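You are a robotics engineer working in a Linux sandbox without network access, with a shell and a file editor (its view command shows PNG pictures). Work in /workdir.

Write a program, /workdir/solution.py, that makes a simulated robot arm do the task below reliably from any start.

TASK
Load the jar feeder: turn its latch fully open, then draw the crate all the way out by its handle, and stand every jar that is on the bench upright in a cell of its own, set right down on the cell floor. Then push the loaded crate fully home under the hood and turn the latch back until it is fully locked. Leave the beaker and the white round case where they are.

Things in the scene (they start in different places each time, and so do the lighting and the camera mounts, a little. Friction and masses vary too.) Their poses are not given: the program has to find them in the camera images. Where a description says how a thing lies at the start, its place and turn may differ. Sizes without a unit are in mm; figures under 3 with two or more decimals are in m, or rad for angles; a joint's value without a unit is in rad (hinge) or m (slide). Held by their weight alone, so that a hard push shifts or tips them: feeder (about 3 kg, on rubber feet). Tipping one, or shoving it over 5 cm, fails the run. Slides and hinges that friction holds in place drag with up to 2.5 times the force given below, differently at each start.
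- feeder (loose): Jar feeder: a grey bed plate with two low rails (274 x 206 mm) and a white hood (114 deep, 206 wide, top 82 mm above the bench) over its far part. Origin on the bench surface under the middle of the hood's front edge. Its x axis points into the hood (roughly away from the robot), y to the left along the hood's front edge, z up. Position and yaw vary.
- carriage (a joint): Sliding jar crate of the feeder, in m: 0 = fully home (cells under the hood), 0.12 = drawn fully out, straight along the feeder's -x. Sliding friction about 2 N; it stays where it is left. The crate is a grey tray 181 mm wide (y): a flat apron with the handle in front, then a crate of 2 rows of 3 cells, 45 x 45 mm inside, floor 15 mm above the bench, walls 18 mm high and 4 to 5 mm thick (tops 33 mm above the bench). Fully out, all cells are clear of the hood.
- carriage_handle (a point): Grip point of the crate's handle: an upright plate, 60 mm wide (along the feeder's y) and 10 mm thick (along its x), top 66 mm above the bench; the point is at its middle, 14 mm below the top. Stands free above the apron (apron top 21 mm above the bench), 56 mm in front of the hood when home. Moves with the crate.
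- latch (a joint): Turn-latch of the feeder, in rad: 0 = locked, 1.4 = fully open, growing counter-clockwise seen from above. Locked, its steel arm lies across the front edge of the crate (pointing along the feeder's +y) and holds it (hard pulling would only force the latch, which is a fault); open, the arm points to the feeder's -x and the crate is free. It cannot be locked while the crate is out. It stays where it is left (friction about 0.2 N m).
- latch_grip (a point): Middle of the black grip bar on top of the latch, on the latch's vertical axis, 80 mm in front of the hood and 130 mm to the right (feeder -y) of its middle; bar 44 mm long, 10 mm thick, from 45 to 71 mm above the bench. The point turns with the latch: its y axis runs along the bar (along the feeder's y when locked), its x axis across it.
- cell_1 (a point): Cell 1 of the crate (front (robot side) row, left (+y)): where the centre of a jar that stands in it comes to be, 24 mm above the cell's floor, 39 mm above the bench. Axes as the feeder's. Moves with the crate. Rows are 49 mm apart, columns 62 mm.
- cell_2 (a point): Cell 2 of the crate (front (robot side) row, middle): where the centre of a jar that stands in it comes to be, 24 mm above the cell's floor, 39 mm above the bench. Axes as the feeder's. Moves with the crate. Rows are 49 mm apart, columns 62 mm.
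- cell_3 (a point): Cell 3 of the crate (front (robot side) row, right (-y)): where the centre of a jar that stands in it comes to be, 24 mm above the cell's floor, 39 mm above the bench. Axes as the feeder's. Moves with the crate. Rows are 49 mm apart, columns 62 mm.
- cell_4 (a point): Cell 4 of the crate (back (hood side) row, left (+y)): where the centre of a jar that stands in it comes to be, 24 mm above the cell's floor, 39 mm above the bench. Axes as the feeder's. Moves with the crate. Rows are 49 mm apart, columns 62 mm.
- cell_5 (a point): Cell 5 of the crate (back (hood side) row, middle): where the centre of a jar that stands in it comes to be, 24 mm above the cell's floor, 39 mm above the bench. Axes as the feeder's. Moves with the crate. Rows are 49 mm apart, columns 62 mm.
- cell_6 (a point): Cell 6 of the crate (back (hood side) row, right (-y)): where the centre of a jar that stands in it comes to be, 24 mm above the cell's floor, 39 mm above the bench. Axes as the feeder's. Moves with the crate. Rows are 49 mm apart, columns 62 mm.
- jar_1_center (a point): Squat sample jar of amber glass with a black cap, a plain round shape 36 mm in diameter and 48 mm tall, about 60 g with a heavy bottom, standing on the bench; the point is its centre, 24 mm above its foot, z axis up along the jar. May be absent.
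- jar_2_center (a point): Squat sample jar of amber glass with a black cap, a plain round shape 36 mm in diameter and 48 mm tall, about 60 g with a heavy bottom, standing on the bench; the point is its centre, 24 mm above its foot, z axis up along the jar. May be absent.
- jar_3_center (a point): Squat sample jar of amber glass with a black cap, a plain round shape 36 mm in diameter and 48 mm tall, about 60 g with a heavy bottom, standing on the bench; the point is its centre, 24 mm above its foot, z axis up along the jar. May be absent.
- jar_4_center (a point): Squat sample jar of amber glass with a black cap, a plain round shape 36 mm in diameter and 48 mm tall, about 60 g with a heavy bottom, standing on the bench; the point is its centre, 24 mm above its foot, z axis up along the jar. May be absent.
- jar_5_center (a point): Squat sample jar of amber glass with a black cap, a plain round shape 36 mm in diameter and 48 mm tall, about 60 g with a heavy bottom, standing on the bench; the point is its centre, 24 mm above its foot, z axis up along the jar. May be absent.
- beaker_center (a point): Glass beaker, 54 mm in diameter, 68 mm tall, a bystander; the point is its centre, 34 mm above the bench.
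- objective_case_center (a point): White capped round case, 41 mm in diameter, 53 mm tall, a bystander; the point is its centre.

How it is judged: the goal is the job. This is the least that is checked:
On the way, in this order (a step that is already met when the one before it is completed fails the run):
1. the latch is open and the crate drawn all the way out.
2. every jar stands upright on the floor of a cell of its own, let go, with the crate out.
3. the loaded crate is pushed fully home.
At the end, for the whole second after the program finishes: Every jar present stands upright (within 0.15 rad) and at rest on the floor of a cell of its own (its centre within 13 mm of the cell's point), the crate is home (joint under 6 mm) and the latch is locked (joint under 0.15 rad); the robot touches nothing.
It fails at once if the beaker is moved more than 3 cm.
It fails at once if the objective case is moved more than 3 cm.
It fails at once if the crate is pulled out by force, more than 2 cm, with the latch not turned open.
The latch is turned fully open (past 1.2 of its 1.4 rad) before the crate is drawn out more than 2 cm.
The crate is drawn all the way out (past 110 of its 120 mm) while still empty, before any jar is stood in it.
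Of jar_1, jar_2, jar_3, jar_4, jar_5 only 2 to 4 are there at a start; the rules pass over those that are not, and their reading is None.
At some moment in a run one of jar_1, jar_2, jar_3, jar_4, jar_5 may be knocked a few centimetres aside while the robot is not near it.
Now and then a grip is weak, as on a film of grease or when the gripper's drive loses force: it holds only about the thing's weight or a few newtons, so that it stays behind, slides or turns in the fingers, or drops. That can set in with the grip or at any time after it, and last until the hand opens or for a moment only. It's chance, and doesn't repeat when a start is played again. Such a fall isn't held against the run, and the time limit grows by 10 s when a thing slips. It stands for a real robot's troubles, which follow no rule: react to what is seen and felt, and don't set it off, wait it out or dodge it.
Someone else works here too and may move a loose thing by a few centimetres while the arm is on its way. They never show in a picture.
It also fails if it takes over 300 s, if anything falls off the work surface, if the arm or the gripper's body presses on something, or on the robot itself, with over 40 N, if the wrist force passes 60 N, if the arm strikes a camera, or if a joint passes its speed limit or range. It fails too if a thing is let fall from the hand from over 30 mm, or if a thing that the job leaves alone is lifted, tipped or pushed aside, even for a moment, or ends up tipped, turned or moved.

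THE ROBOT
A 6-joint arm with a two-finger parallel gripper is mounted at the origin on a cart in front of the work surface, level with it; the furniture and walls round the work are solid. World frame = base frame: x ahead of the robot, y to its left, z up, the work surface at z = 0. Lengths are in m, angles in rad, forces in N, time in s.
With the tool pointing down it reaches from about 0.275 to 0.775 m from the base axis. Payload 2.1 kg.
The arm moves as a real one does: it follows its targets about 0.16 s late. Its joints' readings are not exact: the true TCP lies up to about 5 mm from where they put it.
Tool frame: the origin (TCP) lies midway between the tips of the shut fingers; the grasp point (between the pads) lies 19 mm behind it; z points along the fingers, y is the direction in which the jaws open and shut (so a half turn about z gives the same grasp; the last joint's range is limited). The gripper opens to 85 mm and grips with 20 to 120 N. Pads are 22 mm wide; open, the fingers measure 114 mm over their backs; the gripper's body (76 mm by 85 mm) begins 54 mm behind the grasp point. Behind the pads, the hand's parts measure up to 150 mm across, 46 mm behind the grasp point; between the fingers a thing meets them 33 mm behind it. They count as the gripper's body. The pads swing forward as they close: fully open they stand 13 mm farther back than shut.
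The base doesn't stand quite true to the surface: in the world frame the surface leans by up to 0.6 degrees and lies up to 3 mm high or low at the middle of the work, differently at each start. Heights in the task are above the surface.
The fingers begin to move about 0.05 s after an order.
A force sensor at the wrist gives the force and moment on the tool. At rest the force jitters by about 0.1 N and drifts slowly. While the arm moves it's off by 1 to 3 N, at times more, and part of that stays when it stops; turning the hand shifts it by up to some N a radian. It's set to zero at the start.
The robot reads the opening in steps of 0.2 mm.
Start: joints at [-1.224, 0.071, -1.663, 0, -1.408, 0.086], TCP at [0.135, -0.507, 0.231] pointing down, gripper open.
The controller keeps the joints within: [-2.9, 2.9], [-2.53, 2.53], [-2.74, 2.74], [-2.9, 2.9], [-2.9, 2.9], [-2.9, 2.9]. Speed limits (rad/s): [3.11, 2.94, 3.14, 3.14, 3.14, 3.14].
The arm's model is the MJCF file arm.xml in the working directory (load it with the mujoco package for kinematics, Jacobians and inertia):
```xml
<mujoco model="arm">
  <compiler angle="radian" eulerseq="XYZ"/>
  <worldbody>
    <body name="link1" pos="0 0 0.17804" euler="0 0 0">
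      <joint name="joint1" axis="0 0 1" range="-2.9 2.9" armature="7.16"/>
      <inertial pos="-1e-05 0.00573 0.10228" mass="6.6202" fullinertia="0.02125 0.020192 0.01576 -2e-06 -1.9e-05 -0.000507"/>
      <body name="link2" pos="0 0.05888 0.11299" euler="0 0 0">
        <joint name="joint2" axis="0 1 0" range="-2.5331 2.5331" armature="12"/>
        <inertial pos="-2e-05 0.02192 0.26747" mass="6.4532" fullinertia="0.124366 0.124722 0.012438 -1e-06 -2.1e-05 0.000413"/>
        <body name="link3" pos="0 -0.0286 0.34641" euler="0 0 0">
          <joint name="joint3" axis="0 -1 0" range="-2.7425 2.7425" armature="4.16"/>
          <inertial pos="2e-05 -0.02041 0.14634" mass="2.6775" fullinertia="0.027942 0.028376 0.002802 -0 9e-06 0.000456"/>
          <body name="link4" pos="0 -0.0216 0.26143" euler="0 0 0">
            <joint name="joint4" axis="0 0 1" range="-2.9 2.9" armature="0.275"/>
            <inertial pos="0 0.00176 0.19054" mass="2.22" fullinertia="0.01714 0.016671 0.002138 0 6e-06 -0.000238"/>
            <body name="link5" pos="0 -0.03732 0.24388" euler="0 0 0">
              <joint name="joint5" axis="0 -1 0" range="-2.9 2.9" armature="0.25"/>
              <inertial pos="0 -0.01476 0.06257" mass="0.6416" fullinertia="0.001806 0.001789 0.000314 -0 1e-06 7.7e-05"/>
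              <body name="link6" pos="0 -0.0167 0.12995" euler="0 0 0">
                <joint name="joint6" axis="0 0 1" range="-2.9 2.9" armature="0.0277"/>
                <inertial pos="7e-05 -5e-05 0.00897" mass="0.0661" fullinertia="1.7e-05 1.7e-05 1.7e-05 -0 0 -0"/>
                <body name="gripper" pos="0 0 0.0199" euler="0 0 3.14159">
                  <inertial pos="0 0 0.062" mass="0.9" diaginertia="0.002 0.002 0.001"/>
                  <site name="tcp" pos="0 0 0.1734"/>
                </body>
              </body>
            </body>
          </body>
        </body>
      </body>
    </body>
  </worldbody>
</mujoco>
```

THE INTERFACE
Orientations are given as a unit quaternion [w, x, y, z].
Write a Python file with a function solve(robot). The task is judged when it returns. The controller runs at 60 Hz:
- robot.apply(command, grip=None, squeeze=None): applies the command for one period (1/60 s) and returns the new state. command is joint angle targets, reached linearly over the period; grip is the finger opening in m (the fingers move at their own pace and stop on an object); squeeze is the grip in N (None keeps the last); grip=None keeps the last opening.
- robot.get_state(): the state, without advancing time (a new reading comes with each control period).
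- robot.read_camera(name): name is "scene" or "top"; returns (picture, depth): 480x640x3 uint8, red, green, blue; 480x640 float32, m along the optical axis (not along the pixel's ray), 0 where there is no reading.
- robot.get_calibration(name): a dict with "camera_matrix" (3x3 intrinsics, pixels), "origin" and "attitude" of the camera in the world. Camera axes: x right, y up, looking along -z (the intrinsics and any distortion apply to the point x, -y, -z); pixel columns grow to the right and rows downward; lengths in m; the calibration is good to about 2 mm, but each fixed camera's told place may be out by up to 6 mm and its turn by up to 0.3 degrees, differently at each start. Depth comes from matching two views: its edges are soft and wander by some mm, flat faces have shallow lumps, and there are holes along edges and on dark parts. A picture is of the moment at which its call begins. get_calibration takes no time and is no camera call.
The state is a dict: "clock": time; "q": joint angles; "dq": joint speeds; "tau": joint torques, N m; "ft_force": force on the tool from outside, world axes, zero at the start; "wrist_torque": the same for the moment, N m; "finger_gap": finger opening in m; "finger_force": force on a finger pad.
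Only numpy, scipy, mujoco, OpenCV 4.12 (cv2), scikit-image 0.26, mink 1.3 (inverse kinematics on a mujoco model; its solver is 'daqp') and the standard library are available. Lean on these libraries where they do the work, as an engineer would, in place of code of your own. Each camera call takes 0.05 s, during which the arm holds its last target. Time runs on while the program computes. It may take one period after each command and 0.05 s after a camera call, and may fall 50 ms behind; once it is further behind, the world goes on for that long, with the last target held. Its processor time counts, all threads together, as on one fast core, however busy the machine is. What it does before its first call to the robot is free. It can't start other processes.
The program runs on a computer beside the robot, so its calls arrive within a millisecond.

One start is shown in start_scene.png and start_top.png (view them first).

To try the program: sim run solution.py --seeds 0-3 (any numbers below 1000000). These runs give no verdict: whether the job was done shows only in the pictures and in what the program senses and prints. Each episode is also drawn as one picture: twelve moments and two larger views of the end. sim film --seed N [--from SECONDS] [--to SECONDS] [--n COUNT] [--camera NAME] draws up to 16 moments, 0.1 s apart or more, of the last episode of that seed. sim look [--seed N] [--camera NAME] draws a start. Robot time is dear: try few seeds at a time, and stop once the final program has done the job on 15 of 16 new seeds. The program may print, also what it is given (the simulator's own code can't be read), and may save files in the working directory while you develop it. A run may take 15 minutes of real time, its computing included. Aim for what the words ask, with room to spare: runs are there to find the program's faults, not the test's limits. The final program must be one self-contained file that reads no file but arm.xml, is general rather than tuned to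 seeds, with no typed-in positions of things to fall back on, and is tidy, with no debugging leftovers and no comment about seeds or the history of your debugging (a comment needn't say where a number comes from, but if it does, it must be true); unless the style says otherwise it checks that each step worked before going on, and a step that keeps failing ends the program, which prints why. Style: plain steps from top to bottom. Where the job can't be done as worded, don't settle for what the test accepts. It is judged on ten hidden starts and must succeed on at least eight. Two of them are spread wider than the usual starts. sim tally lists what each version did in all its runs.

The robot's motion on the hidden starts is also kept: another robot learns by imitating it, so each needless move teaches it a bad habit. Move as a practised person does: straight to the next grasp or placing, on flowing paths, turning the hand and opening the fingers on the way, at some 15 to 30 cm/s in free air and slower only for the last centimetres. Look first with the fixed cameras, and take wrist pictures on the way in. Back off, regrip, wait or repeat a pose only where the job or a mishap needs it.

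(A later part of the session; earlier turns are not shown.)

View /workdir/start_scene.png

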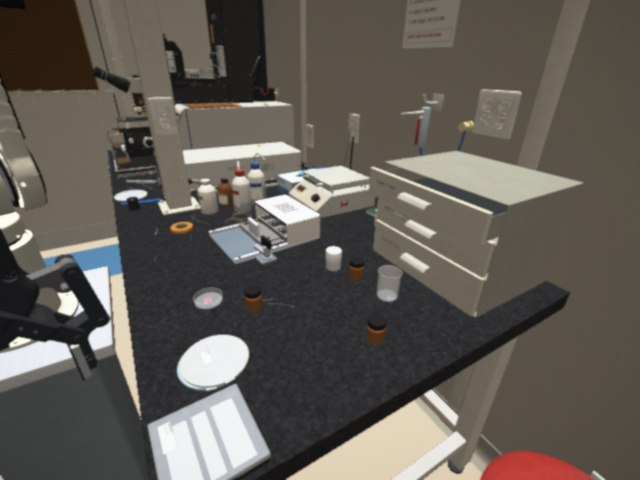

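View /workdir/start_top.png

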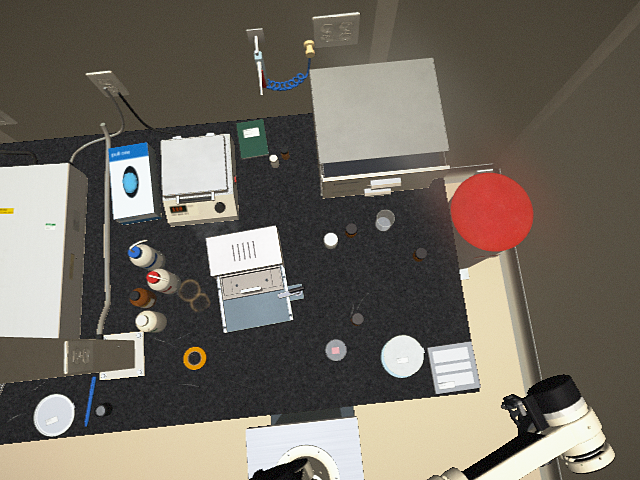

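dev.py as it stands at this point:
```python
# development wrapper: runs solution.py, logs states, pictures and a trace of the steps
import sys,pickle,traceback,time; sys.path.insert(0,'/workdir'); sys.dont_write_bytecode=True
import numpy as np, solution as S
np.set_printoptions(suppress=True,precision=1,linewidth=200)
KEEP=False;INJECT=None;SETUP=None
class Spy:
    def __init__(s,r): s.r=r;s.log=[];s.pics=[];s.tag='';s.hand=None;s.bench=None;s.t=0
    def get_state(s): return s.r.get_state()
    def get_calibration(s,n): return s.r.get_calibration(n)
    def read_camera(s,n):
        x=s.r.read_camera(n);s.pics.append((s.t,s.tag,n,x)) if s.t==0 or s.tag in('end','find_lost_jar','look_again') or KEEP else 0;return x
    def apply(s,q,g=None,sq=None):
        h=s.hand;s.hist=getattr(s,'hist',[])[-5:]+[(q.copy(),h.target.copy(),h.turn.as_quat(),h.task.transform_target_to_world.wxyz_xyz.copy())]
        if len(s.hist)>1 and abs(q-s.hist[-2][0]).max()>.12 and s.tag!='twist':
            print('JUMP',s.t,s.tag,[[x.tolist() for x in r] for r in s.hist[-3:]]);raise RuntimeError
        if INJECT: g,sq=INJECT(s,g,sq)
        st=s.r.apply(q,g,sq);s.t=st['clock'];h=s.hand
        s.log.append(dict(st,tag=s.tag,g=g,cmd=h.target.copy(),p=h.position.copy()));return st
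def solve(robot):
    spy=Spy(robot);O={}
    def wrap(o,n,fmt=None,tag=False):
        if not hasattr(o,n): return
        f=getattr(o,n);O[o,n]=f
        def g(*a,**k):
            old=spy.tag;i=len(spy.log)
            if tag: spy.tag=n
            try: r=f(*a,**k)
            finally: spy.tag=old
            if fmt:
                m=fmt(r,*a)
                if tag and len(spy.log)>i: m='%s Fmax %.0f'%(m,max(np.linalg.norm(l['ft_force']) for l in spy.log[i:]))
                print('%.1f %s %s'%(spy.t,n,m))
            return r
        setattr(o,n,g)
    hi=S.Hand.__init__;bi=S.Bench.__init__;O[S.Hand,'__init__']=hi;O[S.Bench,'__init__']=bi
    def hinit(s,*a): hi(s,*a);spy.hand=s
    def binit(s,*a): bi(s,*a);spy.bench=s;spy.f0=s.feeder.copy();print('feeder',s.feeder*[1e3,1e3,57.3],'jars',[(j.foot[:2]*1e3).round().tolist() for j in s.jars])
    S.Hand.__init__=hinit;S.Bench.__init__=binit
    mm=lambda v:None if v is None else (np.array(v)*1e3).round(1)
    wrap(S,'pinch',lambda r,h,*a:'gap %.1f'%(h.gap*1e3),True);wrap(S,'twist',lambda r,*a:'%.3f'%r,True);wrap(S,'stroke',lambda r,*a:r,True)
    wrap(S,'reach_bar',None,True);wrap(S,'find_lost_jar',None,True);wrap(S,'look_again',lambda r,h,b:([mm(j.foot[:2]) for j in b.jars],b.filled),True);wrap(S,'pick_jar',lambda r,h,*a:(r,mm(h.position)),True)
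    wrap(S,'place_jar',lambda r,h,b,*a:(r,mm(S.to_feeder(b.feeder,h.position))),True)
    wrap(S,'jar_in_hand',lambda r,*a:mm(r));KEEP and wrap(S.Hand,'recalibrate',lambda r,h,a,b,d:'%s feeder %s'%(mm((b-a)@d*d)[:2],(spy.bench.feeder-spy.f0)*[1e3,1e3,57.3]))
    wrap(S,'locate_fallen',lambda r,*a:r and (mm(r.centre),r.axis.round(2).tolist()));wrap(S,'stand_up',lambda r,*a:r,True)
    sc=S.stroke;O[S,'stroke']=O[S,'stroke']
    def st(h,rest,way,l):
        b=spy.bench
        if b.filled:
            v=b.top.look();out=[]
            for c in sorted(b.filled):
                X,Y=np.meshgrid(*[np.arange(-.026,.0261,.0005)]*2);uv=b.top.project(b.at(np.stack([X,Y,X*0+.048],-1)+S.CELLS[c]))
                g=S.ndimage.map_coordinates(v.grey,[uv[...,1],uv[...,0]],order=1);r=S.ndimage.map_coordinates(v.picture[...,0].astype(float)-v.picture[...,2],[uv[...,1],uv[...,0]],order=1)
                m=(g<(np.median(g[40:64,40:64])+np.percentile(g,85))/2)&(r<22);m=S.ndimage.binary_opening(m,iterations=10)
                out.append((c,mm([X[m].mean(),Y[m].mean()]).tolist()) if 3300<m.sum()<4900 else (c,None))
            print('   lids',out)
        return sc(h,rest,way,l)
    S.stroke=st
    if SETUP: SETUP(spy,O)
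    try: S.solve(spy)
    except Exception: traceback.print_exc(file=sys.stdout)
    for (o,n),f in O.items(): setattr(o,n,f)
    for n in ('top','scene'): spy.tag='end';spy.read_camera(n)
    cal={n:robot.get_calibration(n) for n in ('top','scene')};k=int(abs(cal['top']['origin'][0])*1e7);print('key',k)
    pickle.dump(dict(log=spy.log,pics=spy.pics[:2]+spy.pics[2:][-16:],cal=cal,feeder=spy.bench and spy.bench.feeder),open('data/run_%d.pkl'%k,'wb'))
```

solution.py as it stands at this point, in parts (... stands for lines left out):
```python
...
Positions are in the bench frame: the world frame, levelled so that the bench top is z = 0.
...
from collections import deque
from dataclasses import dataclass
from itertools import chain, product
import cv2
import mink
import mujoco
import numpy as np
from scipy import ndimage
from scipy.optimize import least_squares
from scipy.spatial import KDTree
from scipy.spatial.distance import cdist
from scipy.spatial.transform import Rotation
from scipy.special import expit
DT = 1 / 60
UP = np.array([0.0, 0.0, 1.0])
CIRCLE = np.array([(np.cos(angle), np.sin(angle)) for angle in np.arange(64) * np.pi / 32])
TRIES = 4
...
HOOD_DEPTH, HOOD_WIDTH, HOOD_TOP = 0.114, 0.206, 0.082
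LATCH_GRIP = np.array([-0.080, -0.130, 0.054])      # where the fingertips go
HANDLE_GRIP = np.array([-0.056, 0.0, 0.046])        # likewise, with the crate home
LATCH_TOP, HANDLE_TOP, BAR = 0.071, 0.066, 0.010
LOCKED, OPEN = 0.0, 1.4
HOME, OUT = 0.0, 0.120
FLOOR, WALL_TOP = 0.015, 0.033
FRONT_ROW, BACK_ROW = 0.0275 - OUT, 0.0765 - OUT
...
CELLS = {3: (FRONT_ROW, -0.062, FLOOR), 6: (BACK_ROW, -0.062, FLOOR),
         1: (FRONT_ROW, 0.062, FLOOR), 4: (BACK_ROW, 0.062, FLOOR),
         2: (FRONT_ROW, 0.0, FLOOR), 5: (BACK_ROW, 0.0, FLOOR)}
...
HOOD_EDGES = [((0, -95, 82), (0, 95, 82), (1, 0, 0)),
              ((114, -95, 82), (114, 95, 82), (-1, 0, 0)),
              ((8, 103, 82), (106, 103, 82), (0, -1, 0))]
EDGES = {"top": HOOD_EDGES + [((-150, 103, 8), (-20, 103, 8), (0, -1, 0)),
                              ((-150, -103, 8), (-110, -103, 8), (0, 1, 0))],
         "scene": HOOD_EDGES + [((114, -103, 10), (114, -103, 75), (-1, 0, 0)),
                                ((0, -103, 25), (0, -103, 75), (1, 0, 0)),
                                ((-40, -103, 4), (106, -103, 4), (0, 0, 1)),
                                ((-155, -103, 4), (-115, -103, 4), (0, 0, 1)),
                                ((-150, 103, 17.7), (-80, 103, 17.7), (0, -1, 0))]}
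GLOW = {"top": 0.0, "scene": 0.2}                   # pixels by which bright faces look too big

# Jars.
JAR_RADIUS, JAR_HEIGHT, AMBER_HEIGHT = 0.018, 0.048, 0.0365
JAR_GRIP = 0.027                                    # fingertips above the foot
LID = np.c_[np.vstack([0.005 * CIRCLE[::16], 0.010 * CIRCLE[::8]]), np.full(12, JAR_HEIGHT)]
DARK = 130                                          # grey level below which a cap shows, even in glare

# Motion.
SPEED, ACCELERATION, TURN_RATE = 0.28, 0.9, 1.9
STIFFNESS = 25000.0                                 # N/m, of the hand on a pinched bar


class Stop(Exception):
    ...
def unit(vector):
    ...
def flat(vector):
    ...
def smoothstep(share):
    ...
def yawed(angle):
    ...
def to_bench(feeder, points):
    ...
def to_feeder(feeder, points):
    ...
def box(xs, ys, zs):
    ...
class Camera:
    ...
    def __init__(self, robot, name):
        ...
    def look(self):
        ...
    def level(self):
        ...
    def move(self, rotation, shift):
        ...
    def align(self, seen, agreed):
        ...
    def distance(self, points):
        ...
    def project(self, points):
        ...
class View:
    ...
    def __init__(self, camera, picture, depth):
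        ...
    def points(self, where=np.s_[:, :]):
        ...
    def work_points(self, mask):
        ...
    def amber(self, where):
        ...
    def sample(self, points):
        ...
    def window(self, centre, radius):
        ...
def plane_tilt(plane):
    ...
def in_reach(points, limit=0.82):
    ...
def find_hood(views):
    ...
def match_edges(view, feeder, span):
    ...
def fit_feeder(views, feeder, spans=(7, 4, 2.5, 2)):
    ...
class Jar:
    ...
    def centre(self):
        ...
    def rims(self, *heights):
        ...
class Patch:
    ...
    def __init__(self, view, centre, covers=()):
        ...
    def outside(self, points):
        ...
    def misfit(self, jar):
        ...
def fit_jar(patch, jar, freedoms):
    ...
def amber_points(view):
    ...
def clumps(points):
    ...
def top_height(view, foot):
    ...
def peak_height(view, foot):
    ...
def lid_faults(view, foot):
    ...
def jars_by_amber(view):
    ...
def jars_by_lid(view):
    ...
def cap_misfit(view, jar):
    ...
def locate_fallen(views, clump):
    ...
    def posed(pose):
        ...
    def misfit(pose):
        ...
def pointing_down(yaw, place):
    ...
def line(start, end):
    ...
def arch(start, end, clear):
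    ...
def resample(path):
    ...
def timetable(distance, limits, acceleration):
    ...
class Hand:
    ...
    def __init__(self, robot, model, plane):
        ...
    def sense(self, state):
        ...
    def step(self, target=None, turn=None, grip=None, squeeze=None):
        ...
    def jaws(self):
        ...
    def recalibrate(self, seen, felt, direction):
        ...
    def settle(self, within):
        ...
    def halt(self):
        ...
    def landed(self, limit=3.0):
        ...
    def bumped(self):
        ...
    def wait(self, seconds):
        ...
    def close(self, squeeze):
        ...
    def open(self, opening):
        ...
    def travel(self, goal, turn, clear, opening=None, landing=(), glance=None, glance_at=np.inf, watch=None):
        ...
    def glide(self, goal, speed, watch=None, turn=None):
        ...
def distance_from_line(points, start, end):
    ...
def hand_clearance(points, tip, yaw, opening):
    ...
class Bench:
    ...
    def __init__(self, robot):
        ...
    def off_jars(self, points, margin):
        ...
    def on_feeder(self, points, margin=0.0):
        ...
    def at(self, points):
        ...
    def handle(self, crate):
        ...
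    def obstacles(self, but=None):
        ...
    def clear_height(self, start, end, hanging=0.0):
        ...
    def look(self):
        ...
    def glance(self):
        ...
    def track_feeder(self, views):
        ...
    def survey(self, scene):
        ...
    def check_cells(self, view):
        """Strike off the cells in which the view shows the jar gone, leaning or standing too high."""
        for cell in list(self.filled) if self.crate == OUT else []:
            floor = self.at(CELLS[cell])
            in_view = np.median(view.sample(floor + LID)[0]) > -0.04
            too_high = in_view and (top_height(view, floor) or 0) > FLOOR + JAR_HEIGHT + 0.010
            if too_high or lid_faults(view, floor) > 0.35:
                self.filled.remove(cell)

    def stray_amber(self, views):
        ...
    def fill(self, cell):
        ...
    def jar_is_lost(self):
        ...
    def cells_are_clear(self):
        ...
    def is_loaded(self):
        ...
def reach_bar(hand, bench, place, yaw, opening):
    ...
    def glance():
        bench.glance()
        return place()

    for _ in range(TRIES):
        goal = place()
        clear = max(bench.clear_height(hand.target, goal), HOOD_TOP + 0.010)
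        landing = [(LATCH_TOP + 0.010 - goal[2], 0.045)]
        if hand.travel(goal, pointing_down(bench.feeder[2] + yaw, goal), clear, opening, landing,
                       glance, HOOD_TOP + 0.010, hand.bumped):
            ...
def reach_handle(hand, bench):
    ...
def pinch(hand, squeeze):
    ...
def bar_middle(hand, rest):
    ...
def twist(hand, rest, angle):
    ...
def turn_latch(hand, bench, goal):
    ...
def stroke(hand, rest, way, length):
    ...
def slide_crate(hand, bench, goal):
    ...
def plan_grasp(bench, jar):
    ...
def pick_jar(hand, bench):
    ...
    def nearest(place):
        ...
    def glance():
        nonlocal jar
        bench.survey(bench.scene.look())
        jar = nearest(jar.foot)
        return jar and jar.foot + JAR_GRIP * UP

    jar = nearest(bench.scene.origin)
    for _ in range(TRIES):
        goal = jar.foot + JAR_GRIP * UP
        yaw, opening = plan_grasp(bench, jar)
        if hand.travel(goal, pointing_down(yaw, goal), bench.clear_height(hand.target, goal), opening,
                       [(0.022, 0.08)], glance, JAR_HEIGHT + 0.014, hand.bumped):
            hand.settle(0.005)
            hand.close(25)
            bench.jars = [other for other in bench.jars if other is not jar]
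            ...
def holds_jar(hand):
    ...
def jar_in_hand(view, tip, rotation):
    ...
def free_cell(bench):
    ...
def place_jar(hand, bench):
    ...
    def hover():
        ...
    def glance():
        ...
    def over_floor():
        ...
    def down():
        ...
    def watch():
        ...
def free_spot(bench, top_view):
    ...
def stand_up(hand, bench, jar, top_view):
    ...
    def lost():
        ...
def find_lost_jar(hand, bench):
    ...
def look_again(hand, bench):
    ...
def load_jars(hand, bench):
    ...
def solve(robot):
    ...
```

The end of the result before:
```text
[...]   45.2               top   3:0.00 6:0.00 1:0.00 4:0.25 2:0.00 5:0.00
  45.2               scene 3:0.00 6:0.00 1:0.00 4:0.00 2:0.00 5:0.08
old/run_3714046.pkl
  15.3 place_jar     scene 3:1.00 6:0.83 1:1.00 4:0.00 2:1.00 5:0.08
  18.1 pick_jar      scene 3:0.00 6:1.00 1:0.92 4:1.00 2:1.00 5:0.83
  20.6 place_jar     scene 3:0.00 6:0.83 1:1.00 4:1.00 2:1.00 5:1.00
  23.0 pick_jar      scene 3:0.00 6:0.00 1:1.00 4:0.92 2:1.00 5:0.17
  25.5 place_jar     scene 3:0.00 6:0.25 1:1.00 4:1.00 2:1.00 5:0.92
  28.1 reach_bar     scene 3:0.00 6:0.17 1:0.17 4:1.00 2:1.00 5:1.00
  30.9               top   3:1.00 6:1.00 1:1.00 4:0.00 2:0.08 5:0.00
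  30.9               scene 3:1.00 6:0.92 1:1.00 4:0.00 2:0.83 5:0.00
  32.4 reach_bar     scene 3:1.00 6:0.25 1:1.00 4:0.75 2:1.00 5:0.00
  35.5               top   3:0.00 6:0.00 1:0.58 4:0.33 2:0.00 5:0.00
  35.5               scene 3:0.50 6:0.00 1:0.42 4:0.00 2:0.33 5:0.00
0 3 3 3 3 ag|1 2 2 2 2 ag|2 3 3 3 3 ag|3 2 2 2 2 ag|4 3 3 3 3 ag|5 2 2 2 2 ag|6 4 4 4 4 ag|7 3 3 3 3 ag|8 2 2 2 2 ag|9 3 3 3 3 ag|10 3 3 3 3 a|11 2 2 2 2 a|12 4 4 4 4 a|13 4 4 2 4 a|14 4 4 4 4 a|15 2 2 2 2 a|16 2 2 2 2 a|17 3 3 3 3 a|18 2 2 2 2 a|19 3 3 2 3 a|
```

```bash
cd /workdir; export OMP_NUM_THREADS=1 OPENBLAS_NUM_THREADS=1; python - <<'E'
exec(open('ed.py').read())
rep("lid_faults(view, floor) > 0.35","lid_faults(view, floor) > LID_FAULTS[view.camera.name]")
rep("DARK = 130 ",'LID_FAULTS = {"top": 0.3, "scene": 0.6}             # share of these lid points that may look wrong\nDARK = 130 ')
rep('''            hand.close(25)
''','''            hand.step(grip=0.0, squeeze=25)
            bench.check_cells(bench.top.look())
            hand.close(25)
''')
save()
s=open('dev.py').read()
s=s.replace("    wrap(S,'locate_fallen'","    wrap(S.Bench,'track_feeder',lambda r,b,*a:(r,(b.feeder-spy.f0)*[1e3,1e3,57.3]));wrap(S,'locate_fallen'")
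open('dev.py','w').write(s)
E
sim run dev.py --seeds 101,105 | grep -v drawn
```

```text
seed 101: ran (47.72 s, 0.13 s of it while the program computed)
  peaks (forces smoothed over 0.04 s; joint_speed as a share of its limit): {'wrist_N': 18.3, 'joint_speed': 0.68}; upsets: ['jar_1 knocked at 32.5 s']
  printed:
    feeder [540.3 125.2   1.1] jars [[569.0, -382.0], [492.0, -317.0], [642.0, -177.0], [515.0, -58.0]]
    3.4 track_feeder (True, array([ 0., -0., -0.]))
    4.6 pinch gap 8.9 Fmax 8
    6.4 twist 1.414 Fmax 6
    6.5 track_feeder (True, array([-0.1,  0. , -0. ]))
    8.7 track_feeder (True, array([-0.1, -0.2,  0.1]))
    9.6 pinch gap 9.2 Fmax 15
    11.2 stroke True Fmax 14
    11.2 track_feeder (True, array([-0.4, -0. ,  0.1]))
    14.7 pick_jar (True, array([ 569.2, -382.1,   27.6])) Fmax 12
    17.0 jar_in_hand [ -1.  -0. -26.]
    18.2 place_jar (True, array([-91.1, -62. ,  42.2])) Fmax 21
    20.9 pick_jar (True, array([ 492.4, -316.6,   27.6])) Fmax 12
    22.9 jar_in_hand [ -1.3  -0.  -24.5]
    24.1 place_jar (True, array([-41.7, -62. ,  42.4])) Fmax 19
    26.6 pick_jar (True, array([ 642.3, -177.4,   27.6])) Fmax 12
    28.8 jar_in_hand [ -0.7  -0.  -26.5]
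    30.0 place_jar (True, array([-91.4,  62. ,  42.1])) Fmax 22
    32.4 pick_jar (True, array([515.5, -57.6,  27.5])) Fmax 13
    34.0 jar_in_hand [  1.   -0.  -27.2]
    35.3 place_jar (True, array([-44.3,  62.1,  42.3])) Fmax 21
    37.6 track_feeder (True, array([-0.5, -0.1,  0.1]))
    38.4 pinch gap 9.2 Fmax 9
       lids [(1, [-4.5, -4.3]), (3, [0.5, -0.8]), (4, [1.0, -1.9]), (6, [1.2, -0.8])]
    40.1 stroke True Fmax 14
    40.1 track_feeder (True, array([-0.7, -0.3,  0.1]))
    42.2 track_feeder (True, array([-0.8, -0.1, -0. ]))
    43.1 pinch gap 8.7 Fmax 12
    44.9 twist -1.409 Fmax 11
    44.9 track_feeder (True, array([-0.7, -0.1, -0. ]))
    Done: jars in cells [1, 3, 4, 6], crate home, latch locked.
    key 3369414
seed 105: ran (37.89 s, 0.11 s of it while the program computed)
  peaks (forces smoothed over 0.04 s; joint_speed as a share of its limit): {'wrist_N': 33.22, 'joint_speed': 0.68}; upsets: ['feeder was moved 29 mm at 2.4 s']
  printed:
    feeder [512.2  81.4  11.5] jars [[502.0, -357.0], [510.0, -142.0]]
    The feeder is not where it was: aiming again.
    3.3 track_feeder (True, array([22.2, 18.8, -0.1]))
    The feeder is not where it was: aiming again.
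    4.6 track_feeder (True, array([22.2, 18.8, -0. ]))
    5.9 pinch gap 8.9 Fmax 8
    7.7 twist 1.417 Fmax 8
    7.7 track_feeder (True, array([22.1, 18.8, -0.1]))
    10.0 track_feeder (True, array([22.1, 18.8, -0. ]))
    10.9 pinch gap 9.2 Fmax 15
    12.5 stroke True Fmax 15
    12.5 track_feeder (True, array([22. , 18.8, -0. ]))
    15.5 pick_jar (True, array([ 502.6, -357.2,   27.6])) Fmax 12
    15.9 place_jar (False, array([-122.9, -441.4,   61.3])) Fmax 10
    The jar is not in the hand: looking for it.
    16.5 track_feeder (True, array([21.9, 18.7, -0.1]))
    16.5 look_again ([array([ 499.6, -354. ]), array([ 510.4, -141.7])], set()) Fmax 2
    17.7 pick_jar (True, array([ 499.7, -354.1,   27.3])) Fmax 11
    19.7 jar_in_hand [ -0.1  -0.  -25.1]
    21.0 place_jar (True, array([-92.1, -62. ,  40.5])) Fmax 25
    23.1 pick_jar (True, array([ 510.8, -141.5,   27.6])) Fmax 13
    24.3 jar_in_hand [  0.7   0.2 -23.9]
    25.5 place_jar (True, array([-43.9, -62. ,  41.7])) Fmax 18
    27.8 track_feeder (True, array([21.9, 18.8, -0. ]))
    28.6 pinch gap 9.2 Fmax 12
       lids [(3, [0.0, -0.4]), (6, [-1.7, -0.5])]
    30.3 stroke True Fmax 15
    30.3 track_feeder (True, array([21.9, 18.9, -0.1]))
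    32.5 track_feeder (True, array([21.9, 18.8, -0.1]))
    33.3 pinch gap 8.9 Fmax 10
    35.1 twist -1.409 Fmax 11
    35.1 track_feeder (True, array([21.9, 18.8, -0.1]))
    Done: jars in cells [3, 6], crate home, latch locked.
    key 3659269
2 run
```

```bash
cd /workdir; python - <<'E'
exec(open('ed.py').read())
rep("landing = [(LATCH_TOP + 0.010 - goal[2], 0.045)]","landing = [(HOOD_TOP + 0.004 - goal[2], 0.045)]")
rep("glance, HOOD_TOP + 0.010, hand.bumped)","glance, LATCH_TOP + 0.006, hand.bumped)")
save()
E
awk 'length>120' solution.py; sim run solution.py --seeds 201-208 | grep -v drawn
```

```text
seed 201: ran (35.64 s, 0.06 s of it while the program computed)
  peaks (forces smoothed over 0.04 s; joint_speed as a share of its limit): {'wrist_N': 18.4, 'joint_speed': 0.73}; upsets: ['jar_4 knocked at 11.5 s']
  printed:
    Done: jars in cells [3, 6], crate home, latch locked.
seed 202: ran (42.59 s, 0.07 s of it while the program computed)
  peaks (forces smoothed over 0.04 s; joint_speed as a share of its limit): {'wrist_N': 17.47, 'joint_speed': 0.67}; upsets: ['jar_1 knocked at 40.7 s']
  printed:
    The jar is not in the hand: looking for it.
    Done: jars in cells [1, 3, 6], crate home, latch locked.
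seed 203: ran (48.03 s, 0.07 s of it while the program computed)
  peaks (forces smoothed over 0.04 s; joint_speed as a share of its limit): {'wrist_N': 19.35, 'joint_speed': 0.67}; upsets: ['jar_1 was moved 23 mm at 13.3 s', 'jar_5 knocked at 16.2 s']
  printed:
    Done: jars in cells [1, 3, 4, 6], crate home, latch locked.
seed 204: ran (40.72 s, 0.07 s of it while the program computed)
  peaks (forces smoothed over 0.04 s; joint_speed as a share of its limit): {'wrist_N': 19.33, 'joint_speed': 0.8}; upsets: ['jar_1 knocked at 25.5 s']
  printed:
    Done: jars in cells [1, 3, 6], crate home, latch locked.
seed 205: ran (49.55 s, 0.07 s of it while the program computed)
  peaks (forces smoothed over 0.04 s; joint_speed as a share of its limit): {'wrist_N': 19.35, 'joint_speed': 0.66}; upsets: ['jar_1 was moved 21 mm at 12.8 s', 'jar_1 knocked at 16.1 s']
  printed:
    Done: jars in cells [1, 3, 4, 6], crate home, latch locked.
seed 206: ran (43.13 s, 0.06 s of it while the program computed)
  peaks (forces smoothed over 0.04 s; joint_speed as a share of its limit): {'wrist_N': 19.3, 'joint_speed': 0.68}; upsets: ['jar_1 was moved 22 mm at 12.9 s']
  printed:
    The jar is not in the hand: looking for it.
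    Done: jars in cells [1, 3, 6], crate home, latch locked.
seed 207: ran (41.45 s, 0.07 s of it while the program computed)
  peaks (forces smoothed over 0.04 s; joint_speed as a share of its limit): {'wrist_N': 19.81, 'joint_speed': 0.73}; upsets: ['feeder was moved 16 mm at 2.2 s']
  printed:
    The feeder is not where it was: aiming again.
    Done: jars in cells [1, 3, 6], crate home, latch locked.
seed 208: ran (34.78 s, 0.05 s of it while the program computed)
  peaks (forces smoothed over 0.04 s; joint_speed as a share of its limit): {'wrist_N': 17.82, 'joint_speed': 0.75}
  printed:
    Done: jars in cells [3, 6], crate home, latch locked.
8 run
```

```bash
cd /workdir; sim run solution.py --seeds 209-216 | grep -v drawn; python - <<'E'
import cv2,glob,numpy as np,os
F=[max(glob.glob(f'pics/film_*_{s}.png'),key=os.path.getmtime) for s in range(201,217)]
I=[cv2.imread(f) for f in F]
T=[cv2.resize(i[820:1000,740:1020],None,fx=1.7,fy=1.7,interpolation=cv2.INTER_CUBIC) for i in I]
S=[cv2.resize(i[72:162,70:210],None,fx=3.4,fy=3.4,interpolation=cv2.INTER_CUBIC) for i in I]
for n,X in (('ends',T),('starts',S)): cv2.imwrite(f'pics/{n}.png',np.vstack([np.hstack(X[k:k+4]) for k in range(0,16,4)]))
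E
```

View /workdir/pics/ends.png

View /workdir/pics/starts.png

```text
seed 209: ran (48.13 s, 0.07 s of it while the program computed)
  peaks (forces smoothed over 0.04 s; joint_speed as a share of its limit): {'wrist_N': 21.06, 'joint_speed': 0.69}
  printed:
    Done: jars in cells [1, 3, 4, 6], crate home, latch locked.
seed 210: ran (54.71 s, 0.09 s of it while the program computed)
  peaks (forces smoothed over 0.04 s; joint_speed as a share of its limit): {'wrist_N': 15.88, 'joint_speed': 0.67}; upsets: ['jar_1 was moved 23 mm at 13.8 s', 'jar_3 knocked at 48.1 s']
  printed:
    The jar is not where it was: aiming again.
    The jar is not in the hand: looking for it.
    Done: jars in cells [1, 3, 4, 6], crate home, latch locked.
seed 211: ran (41.68 s, 0.06 s of it while the program computed)
  peaks (forces smoothed over 0.04 s; joint_speed as a share of its limit): {'wrist_N': 19.26, 'joint_speed': 0.69}; upsets: ['jar_1 was moved 22 mm at 12.7 s', 'jar_5 knocked at 39.8 s']
  printed:
    The jar is not where it was: aiming again.
    Done: jars in cells [1, 3, 6], crate home, latch locked.
seed 212: ran (49.25 s, 0.07 s of it while the program computed)
  peaks (forces smoothed over 0.04 s; joint_speed as a share of its limit): {'wrist_N': 18.21, 'joint_speed': 0.67}
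  printed:
    Done: jars in cells [1, 3, 4, 6], crate home, latch locked.
seed 213: ran (41.89 s, 0.06 s of it while the program computed)
  peaks (forces smoothed over 0.04 s; joint_speed as a share of its limit): {'wrist_N': 18.63, 'joint_speed': 0.67}
  printed:
    Done: jars in cells [1, 3, 6], crate home, latch locked.
seed 214: ran (45.96 s, 0.07 s of it while the program computed)
  peaks (forces smoothed over 0.04 s; joint_speed as a share of its limit): {'wrist_N': 18.45, 'joint_speed': 0.69}; upsets: ['jar_1 was moved 24 mm at 1.9 s', 'jar_4 knocked at 23.5 s']
  printed:
    Done: jars in cells [1, 3, 4, 6], crate home, latch locked.
seed 215: ran (40.52 s, 0.07 s of it while the program computed)
  peaks (forces smoothed over 0.04 s; joint_speed as a share of its limit): {'wrist_N': 18.82, 'joint_speed': 0.67}; upsets: ['feeder was moved 25 mm at 2.5 s']
  printed:
    The feeder is not where it was: aiming again.
    The jar is not over the cell: aiming again.
    The jar is not over the cell: aiming again.
    The jar is not over the cell: aiming again.
    The jar is not over the cell: aiming again.
    Done: jars in cells [3, 6], crate home, latch locked.
seed 216: ran (38.72 s, 0.05 s of it while the program computed)
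  peaks (forces smoothed over 0.04 s; joint_speed as a share of its limit): {'wrist_N': 17.78, 'joint_speed': 0.68}; upsets: ['feeder was moved 17 mm at 2.4 s', 'jar_4 knocked at 22.2 s']
  printed:
    The feeder is not where it was: aiming again.
    The jar is not in the hand: looking for it.
    Done: jars in cells [3, 6], crate home, latch locked.
8 run
```

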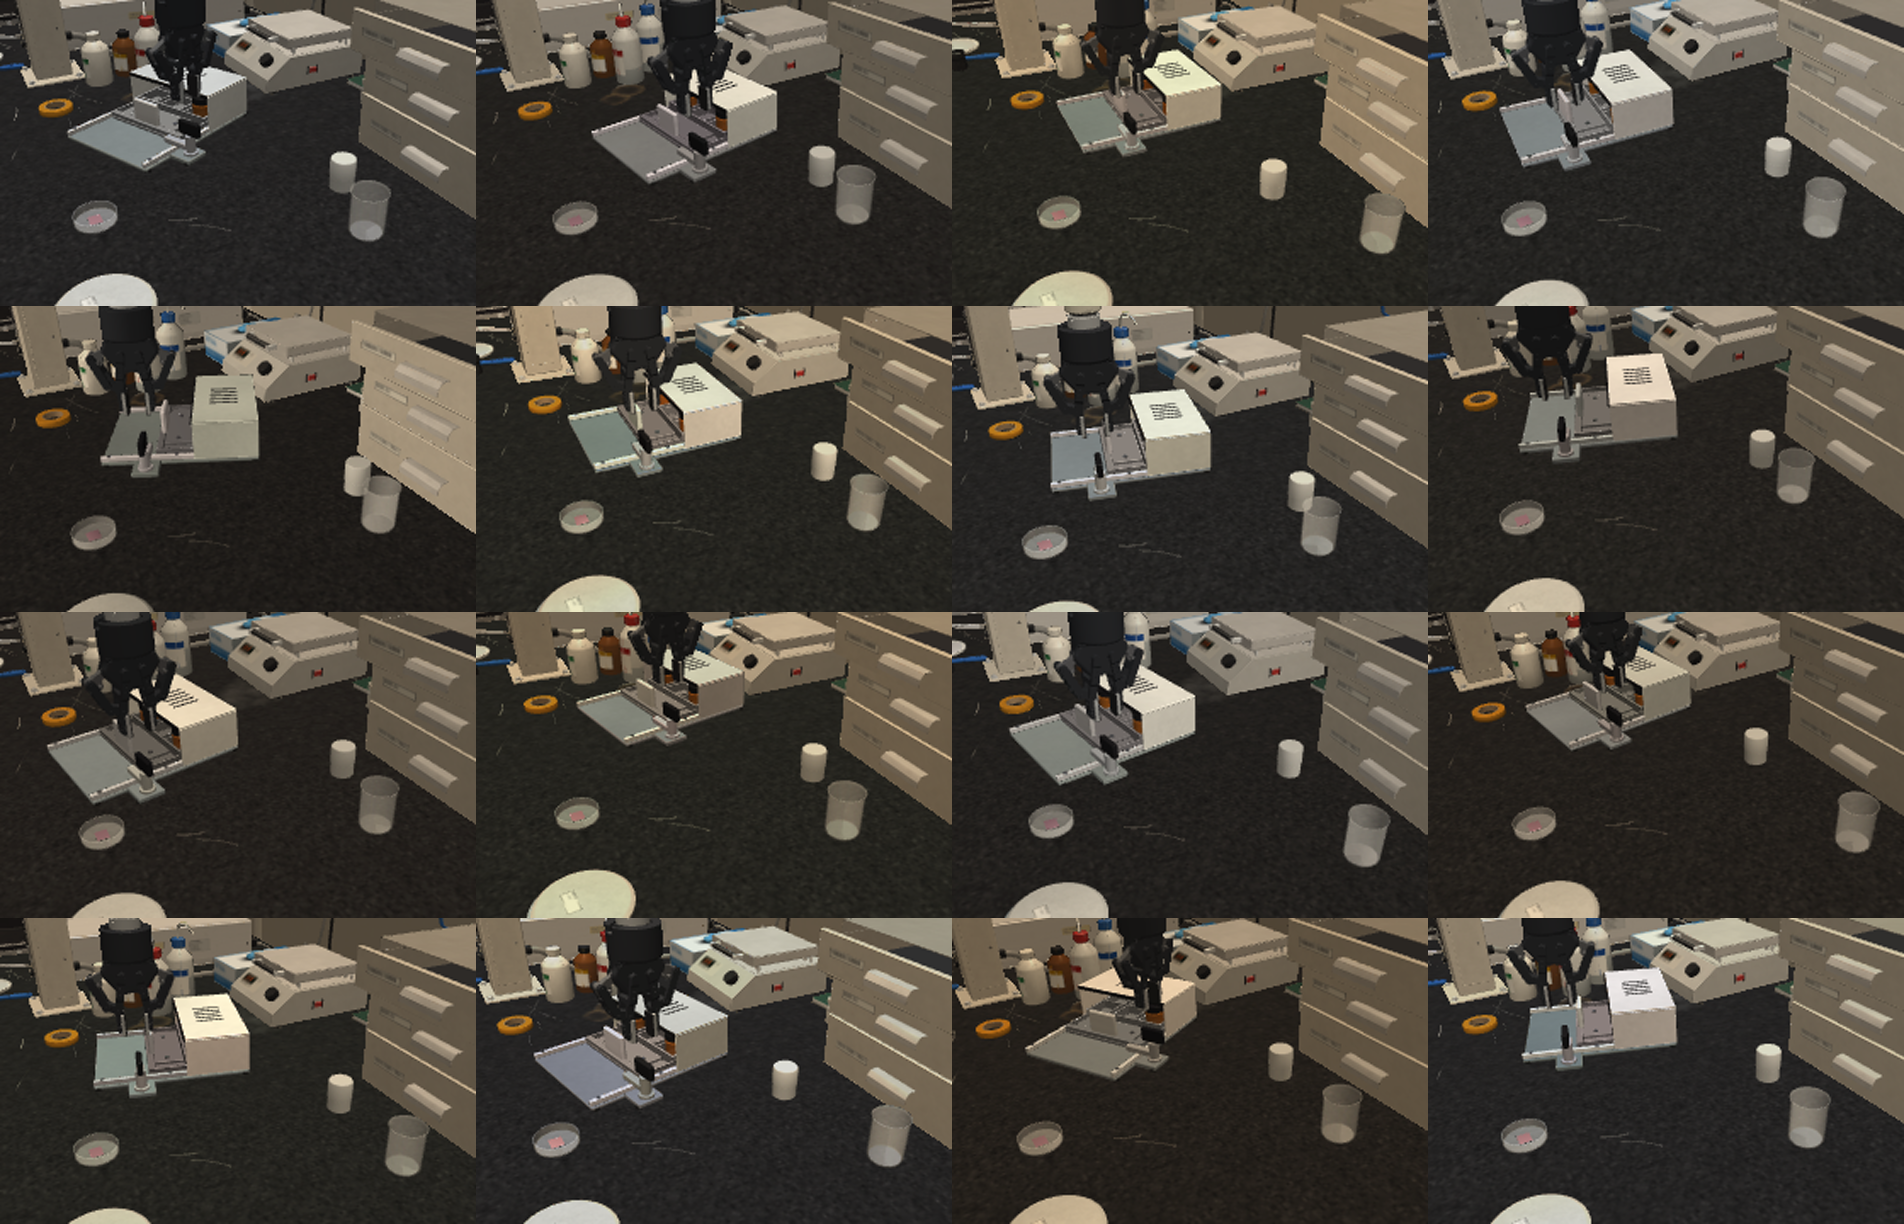

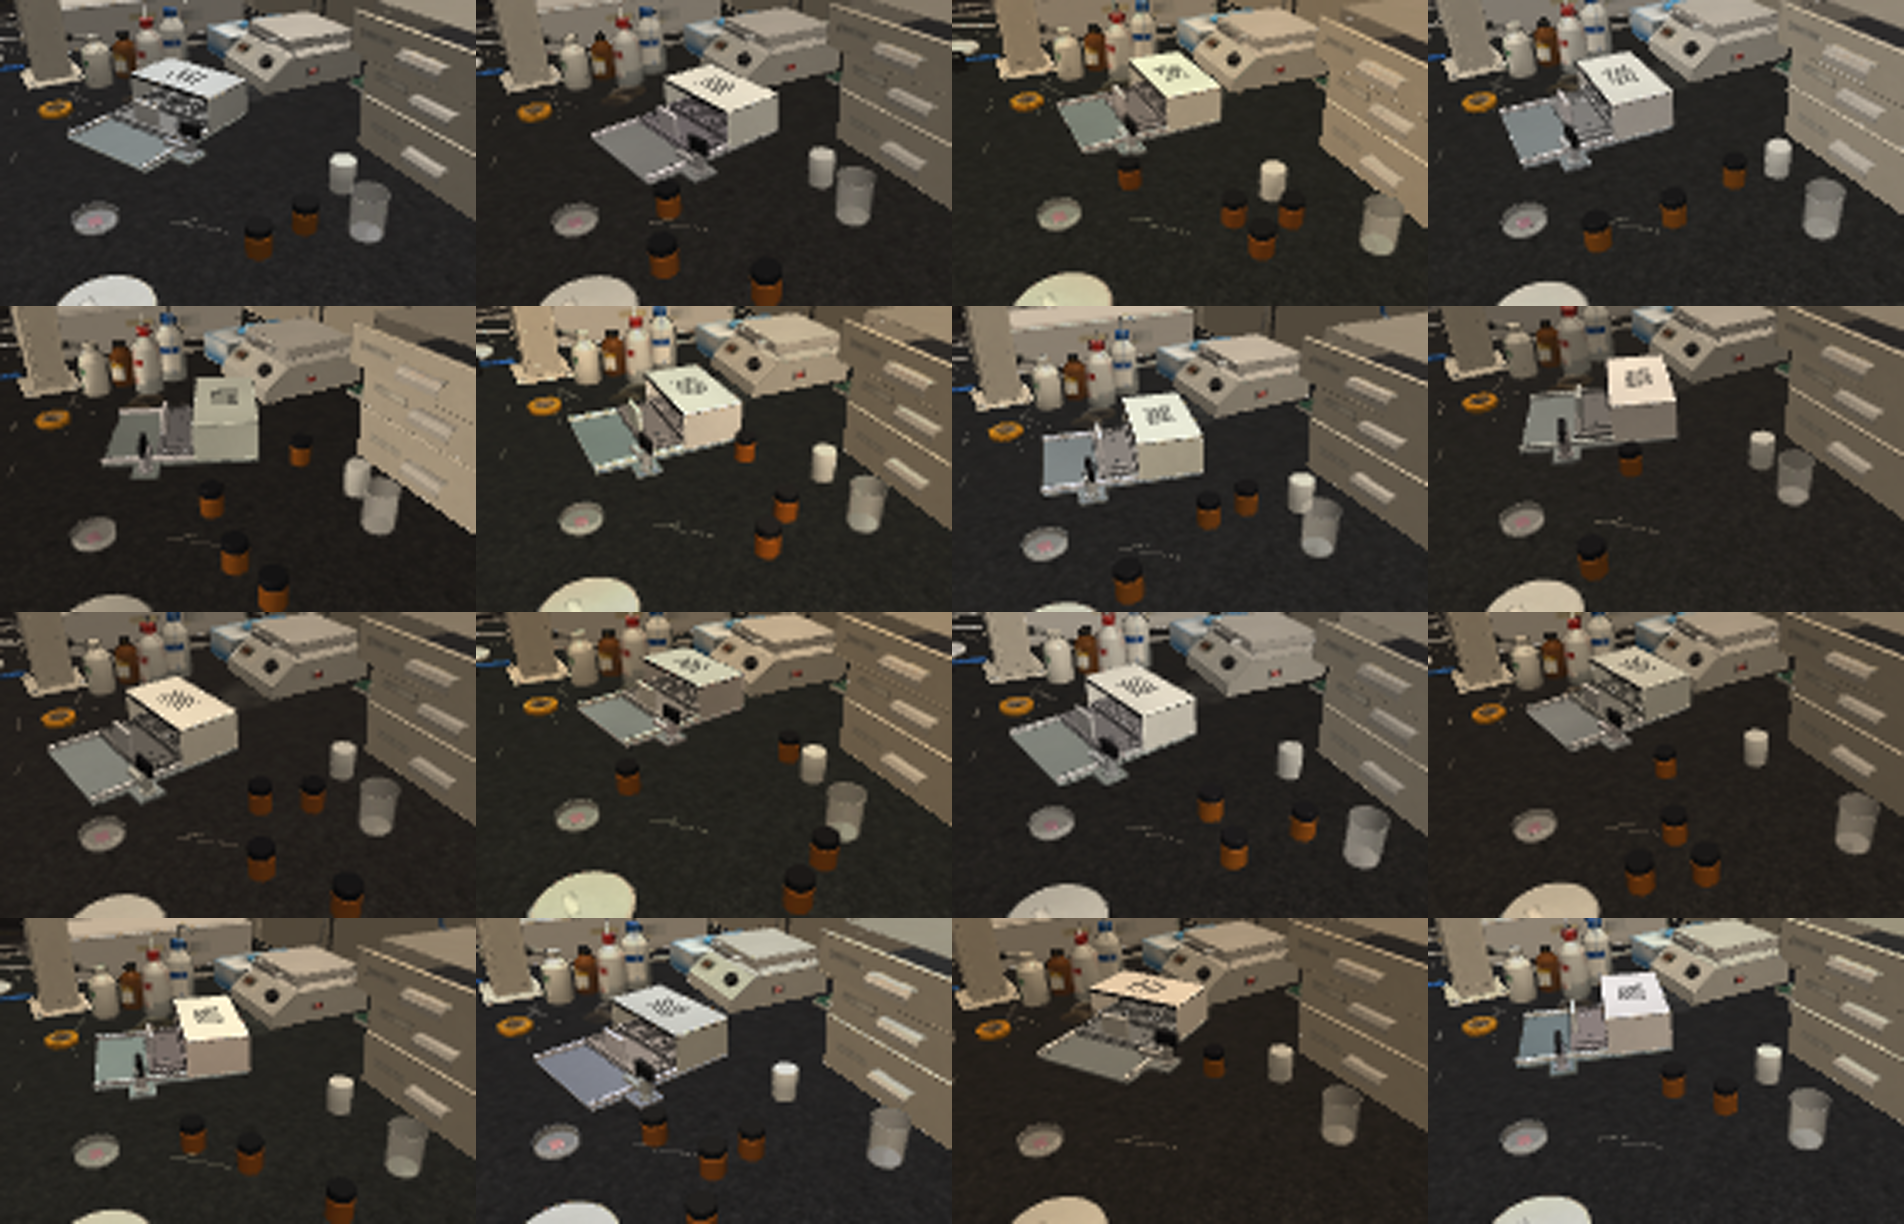

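```bash
cd /workdir && sim tally 2>&1 | tail -40; ls -la; md5sum solution.py; wc -l solution.py
```

```bash
cd /workdir && sed -n 1,560p solution.py
```

```bash
cd /workdir && sed -n '561,$p' solution.py
```

```text
versions 1-2: 8 runs
version 3, grab.py: 14 runs, on seeds 6-19; peak wrist force 0 N, highest fall 0 mm, largest shift of a thing to be left alone 0 mm
version 4, dev.py: 2 runs, on seeds 0-1; peak wrist force 23 N, highest fall 0 mm, largest shift of a thing to be left alone 0 mm
version 5, dev.py: 6 runs, on seeds 6,9,12-15; peak wrist force 69 N, highest fall 0 mm, largest shift of a thing to be left alone 0 mm
version 6, dev.py: 1 runs, on seeds 14; peak wrist force 67 N, highest fall 0 mm, largest shift of a thing to be left alone 0 mm
version 7, mishap.py: 5 runs, on seeds 3,15,17; peak wrist force 77 N, highest fall 9 mm, largest shift of a thing to be left alone 0 mm
version 8, mishap2.py: 3 runs, on seeds 1,11; peak wrist force 20 N, highest fall 16 mm, largest shift of a thing to be left alone 0 mm
version 9, mishap2.py: 3 runs, on seeds 11,16,18; peak wrist force 61 N, highest fall 13 mm, largest shift of a thing to be left alone 0 mm
version 10, bump.py: 1 runs, on seeds 1; peak wrist force 40 N, highest fall 0 mm, largest shift of a thing to be left alone 0 mm
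version 11, dev.py: 5 runs, on seeds 9,13-14,18,20; peak wrist force 19 N, highest fall 0 mm, largest shift of a thing to be left alone 0 mm
version 12, solution.py: 8 runs, on seeds 101-108; peak wrist force 33 N, highest fall 0 mm, largest shift of a thing to be left alone 0 mm
version 13, dev.py: 2 runs, on seeds 101,105; peak wrist force 33 N, highest fall 0 mm, largest shift of a thing to be left alone 0 mm
version 14, solution.py as it stands: 16 runs, on seeds 201-216; peak wrist force 21 N, highest fall 0 mm, largest shift of a thing to be left alone 0 mm
total 1088
drwxr-xr-x  5 agent agent   4096 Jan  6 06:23 .
drwxr-xr-x 23 root  root    4096 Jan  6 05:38 ..
-rw-r--r--  1 agent agent   2074 Jan  1  1970 arm.xml
-rw-r--r--  1 agent agent    611 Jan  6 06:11 bump.py
drwxr-xr-x  2 agent agent   4096 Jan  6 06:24 data
-rw-r--r--  1 agent agent   4313 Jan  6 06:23 dev.py
-rw-r--r--  1 agent agent    549 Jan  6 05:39 dv.py
-rw-r--r--  1 agent agent    251 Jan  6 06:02 ed.py
-rw-r--r--  1 agent agent   2271 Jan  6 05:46 g.txt
-rw-r--r--  1 agent agent    245 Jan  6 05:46 grab.py
-rw-r--r--  1 agent agent    482 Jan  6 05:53 lg.py
-rw-r--r--  1 agent agent   1807 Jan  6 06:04 mishap.py
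-rw-r--r--  1 agent agent   1806 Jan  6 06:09 mishap2.py
drwxr-xr-x  2 agent agent   4096 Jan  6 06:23 old
-rw-r--r--  1 agent agent   3726 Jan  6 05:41 p1.py
drwxr-xr-x  2 agent agent   4096 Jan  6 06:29 pics
-rw-r--r--  1 agent agent   3353 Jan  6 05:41 probe.py
-rw-r--r--  1 agent agent  55218 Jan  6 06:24 solution.py
-rw-r--r--  1 agent agent 376420 Jan  1  1970 start_scene.png
-rw-r--r--  1 agent agent 539660 Jan  1  1970 start_top.png
-rw-r--r--  1 agent agent   1351 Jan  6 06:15 t1.py
-rw-r--r--  1 agent agent   1195 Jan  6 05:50 t2.py
-rw-r--r--  1 agent agent    819 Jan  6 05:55 t3.py
-rw-r--r--  1 agent agent    508 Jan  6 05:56 t4.py
-rw-r--r--  1 agent agent    460 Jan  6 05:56 t5.py
-rw-r--r--  1 agent agent   1538 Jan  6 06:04 t6.py
-rw-r--r--  1 agent agent   1121 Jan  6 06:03 t7.py
-rw-r--r--  1 agent agent    337 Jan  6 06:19 t8.py
-rw-r--r--  1 agent agent    388 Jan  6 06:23 t9.py
-rw-r--r--  1 agent agent    799 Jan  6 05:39 v1.py
-rw-r--r--  1 agent agent   1038 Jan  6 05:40 v2.py
-rw-r--r--  1 agent agent    825 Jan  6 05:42 v3.py
-rw-r--r--  1 agent agent   1454 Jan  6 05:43 v4.py
-rw-r--r--  1 agent agent   1487 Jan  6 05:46 v5.py
-rw-r--r--  1 agent agent   1149 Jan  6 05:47 v6.py
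-rw-r--r--  1 agent agent    405 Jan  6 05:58 v7.py
cc2d3b6a015b3519afc418ff48831c87  solution.py
1201 solution.py
```

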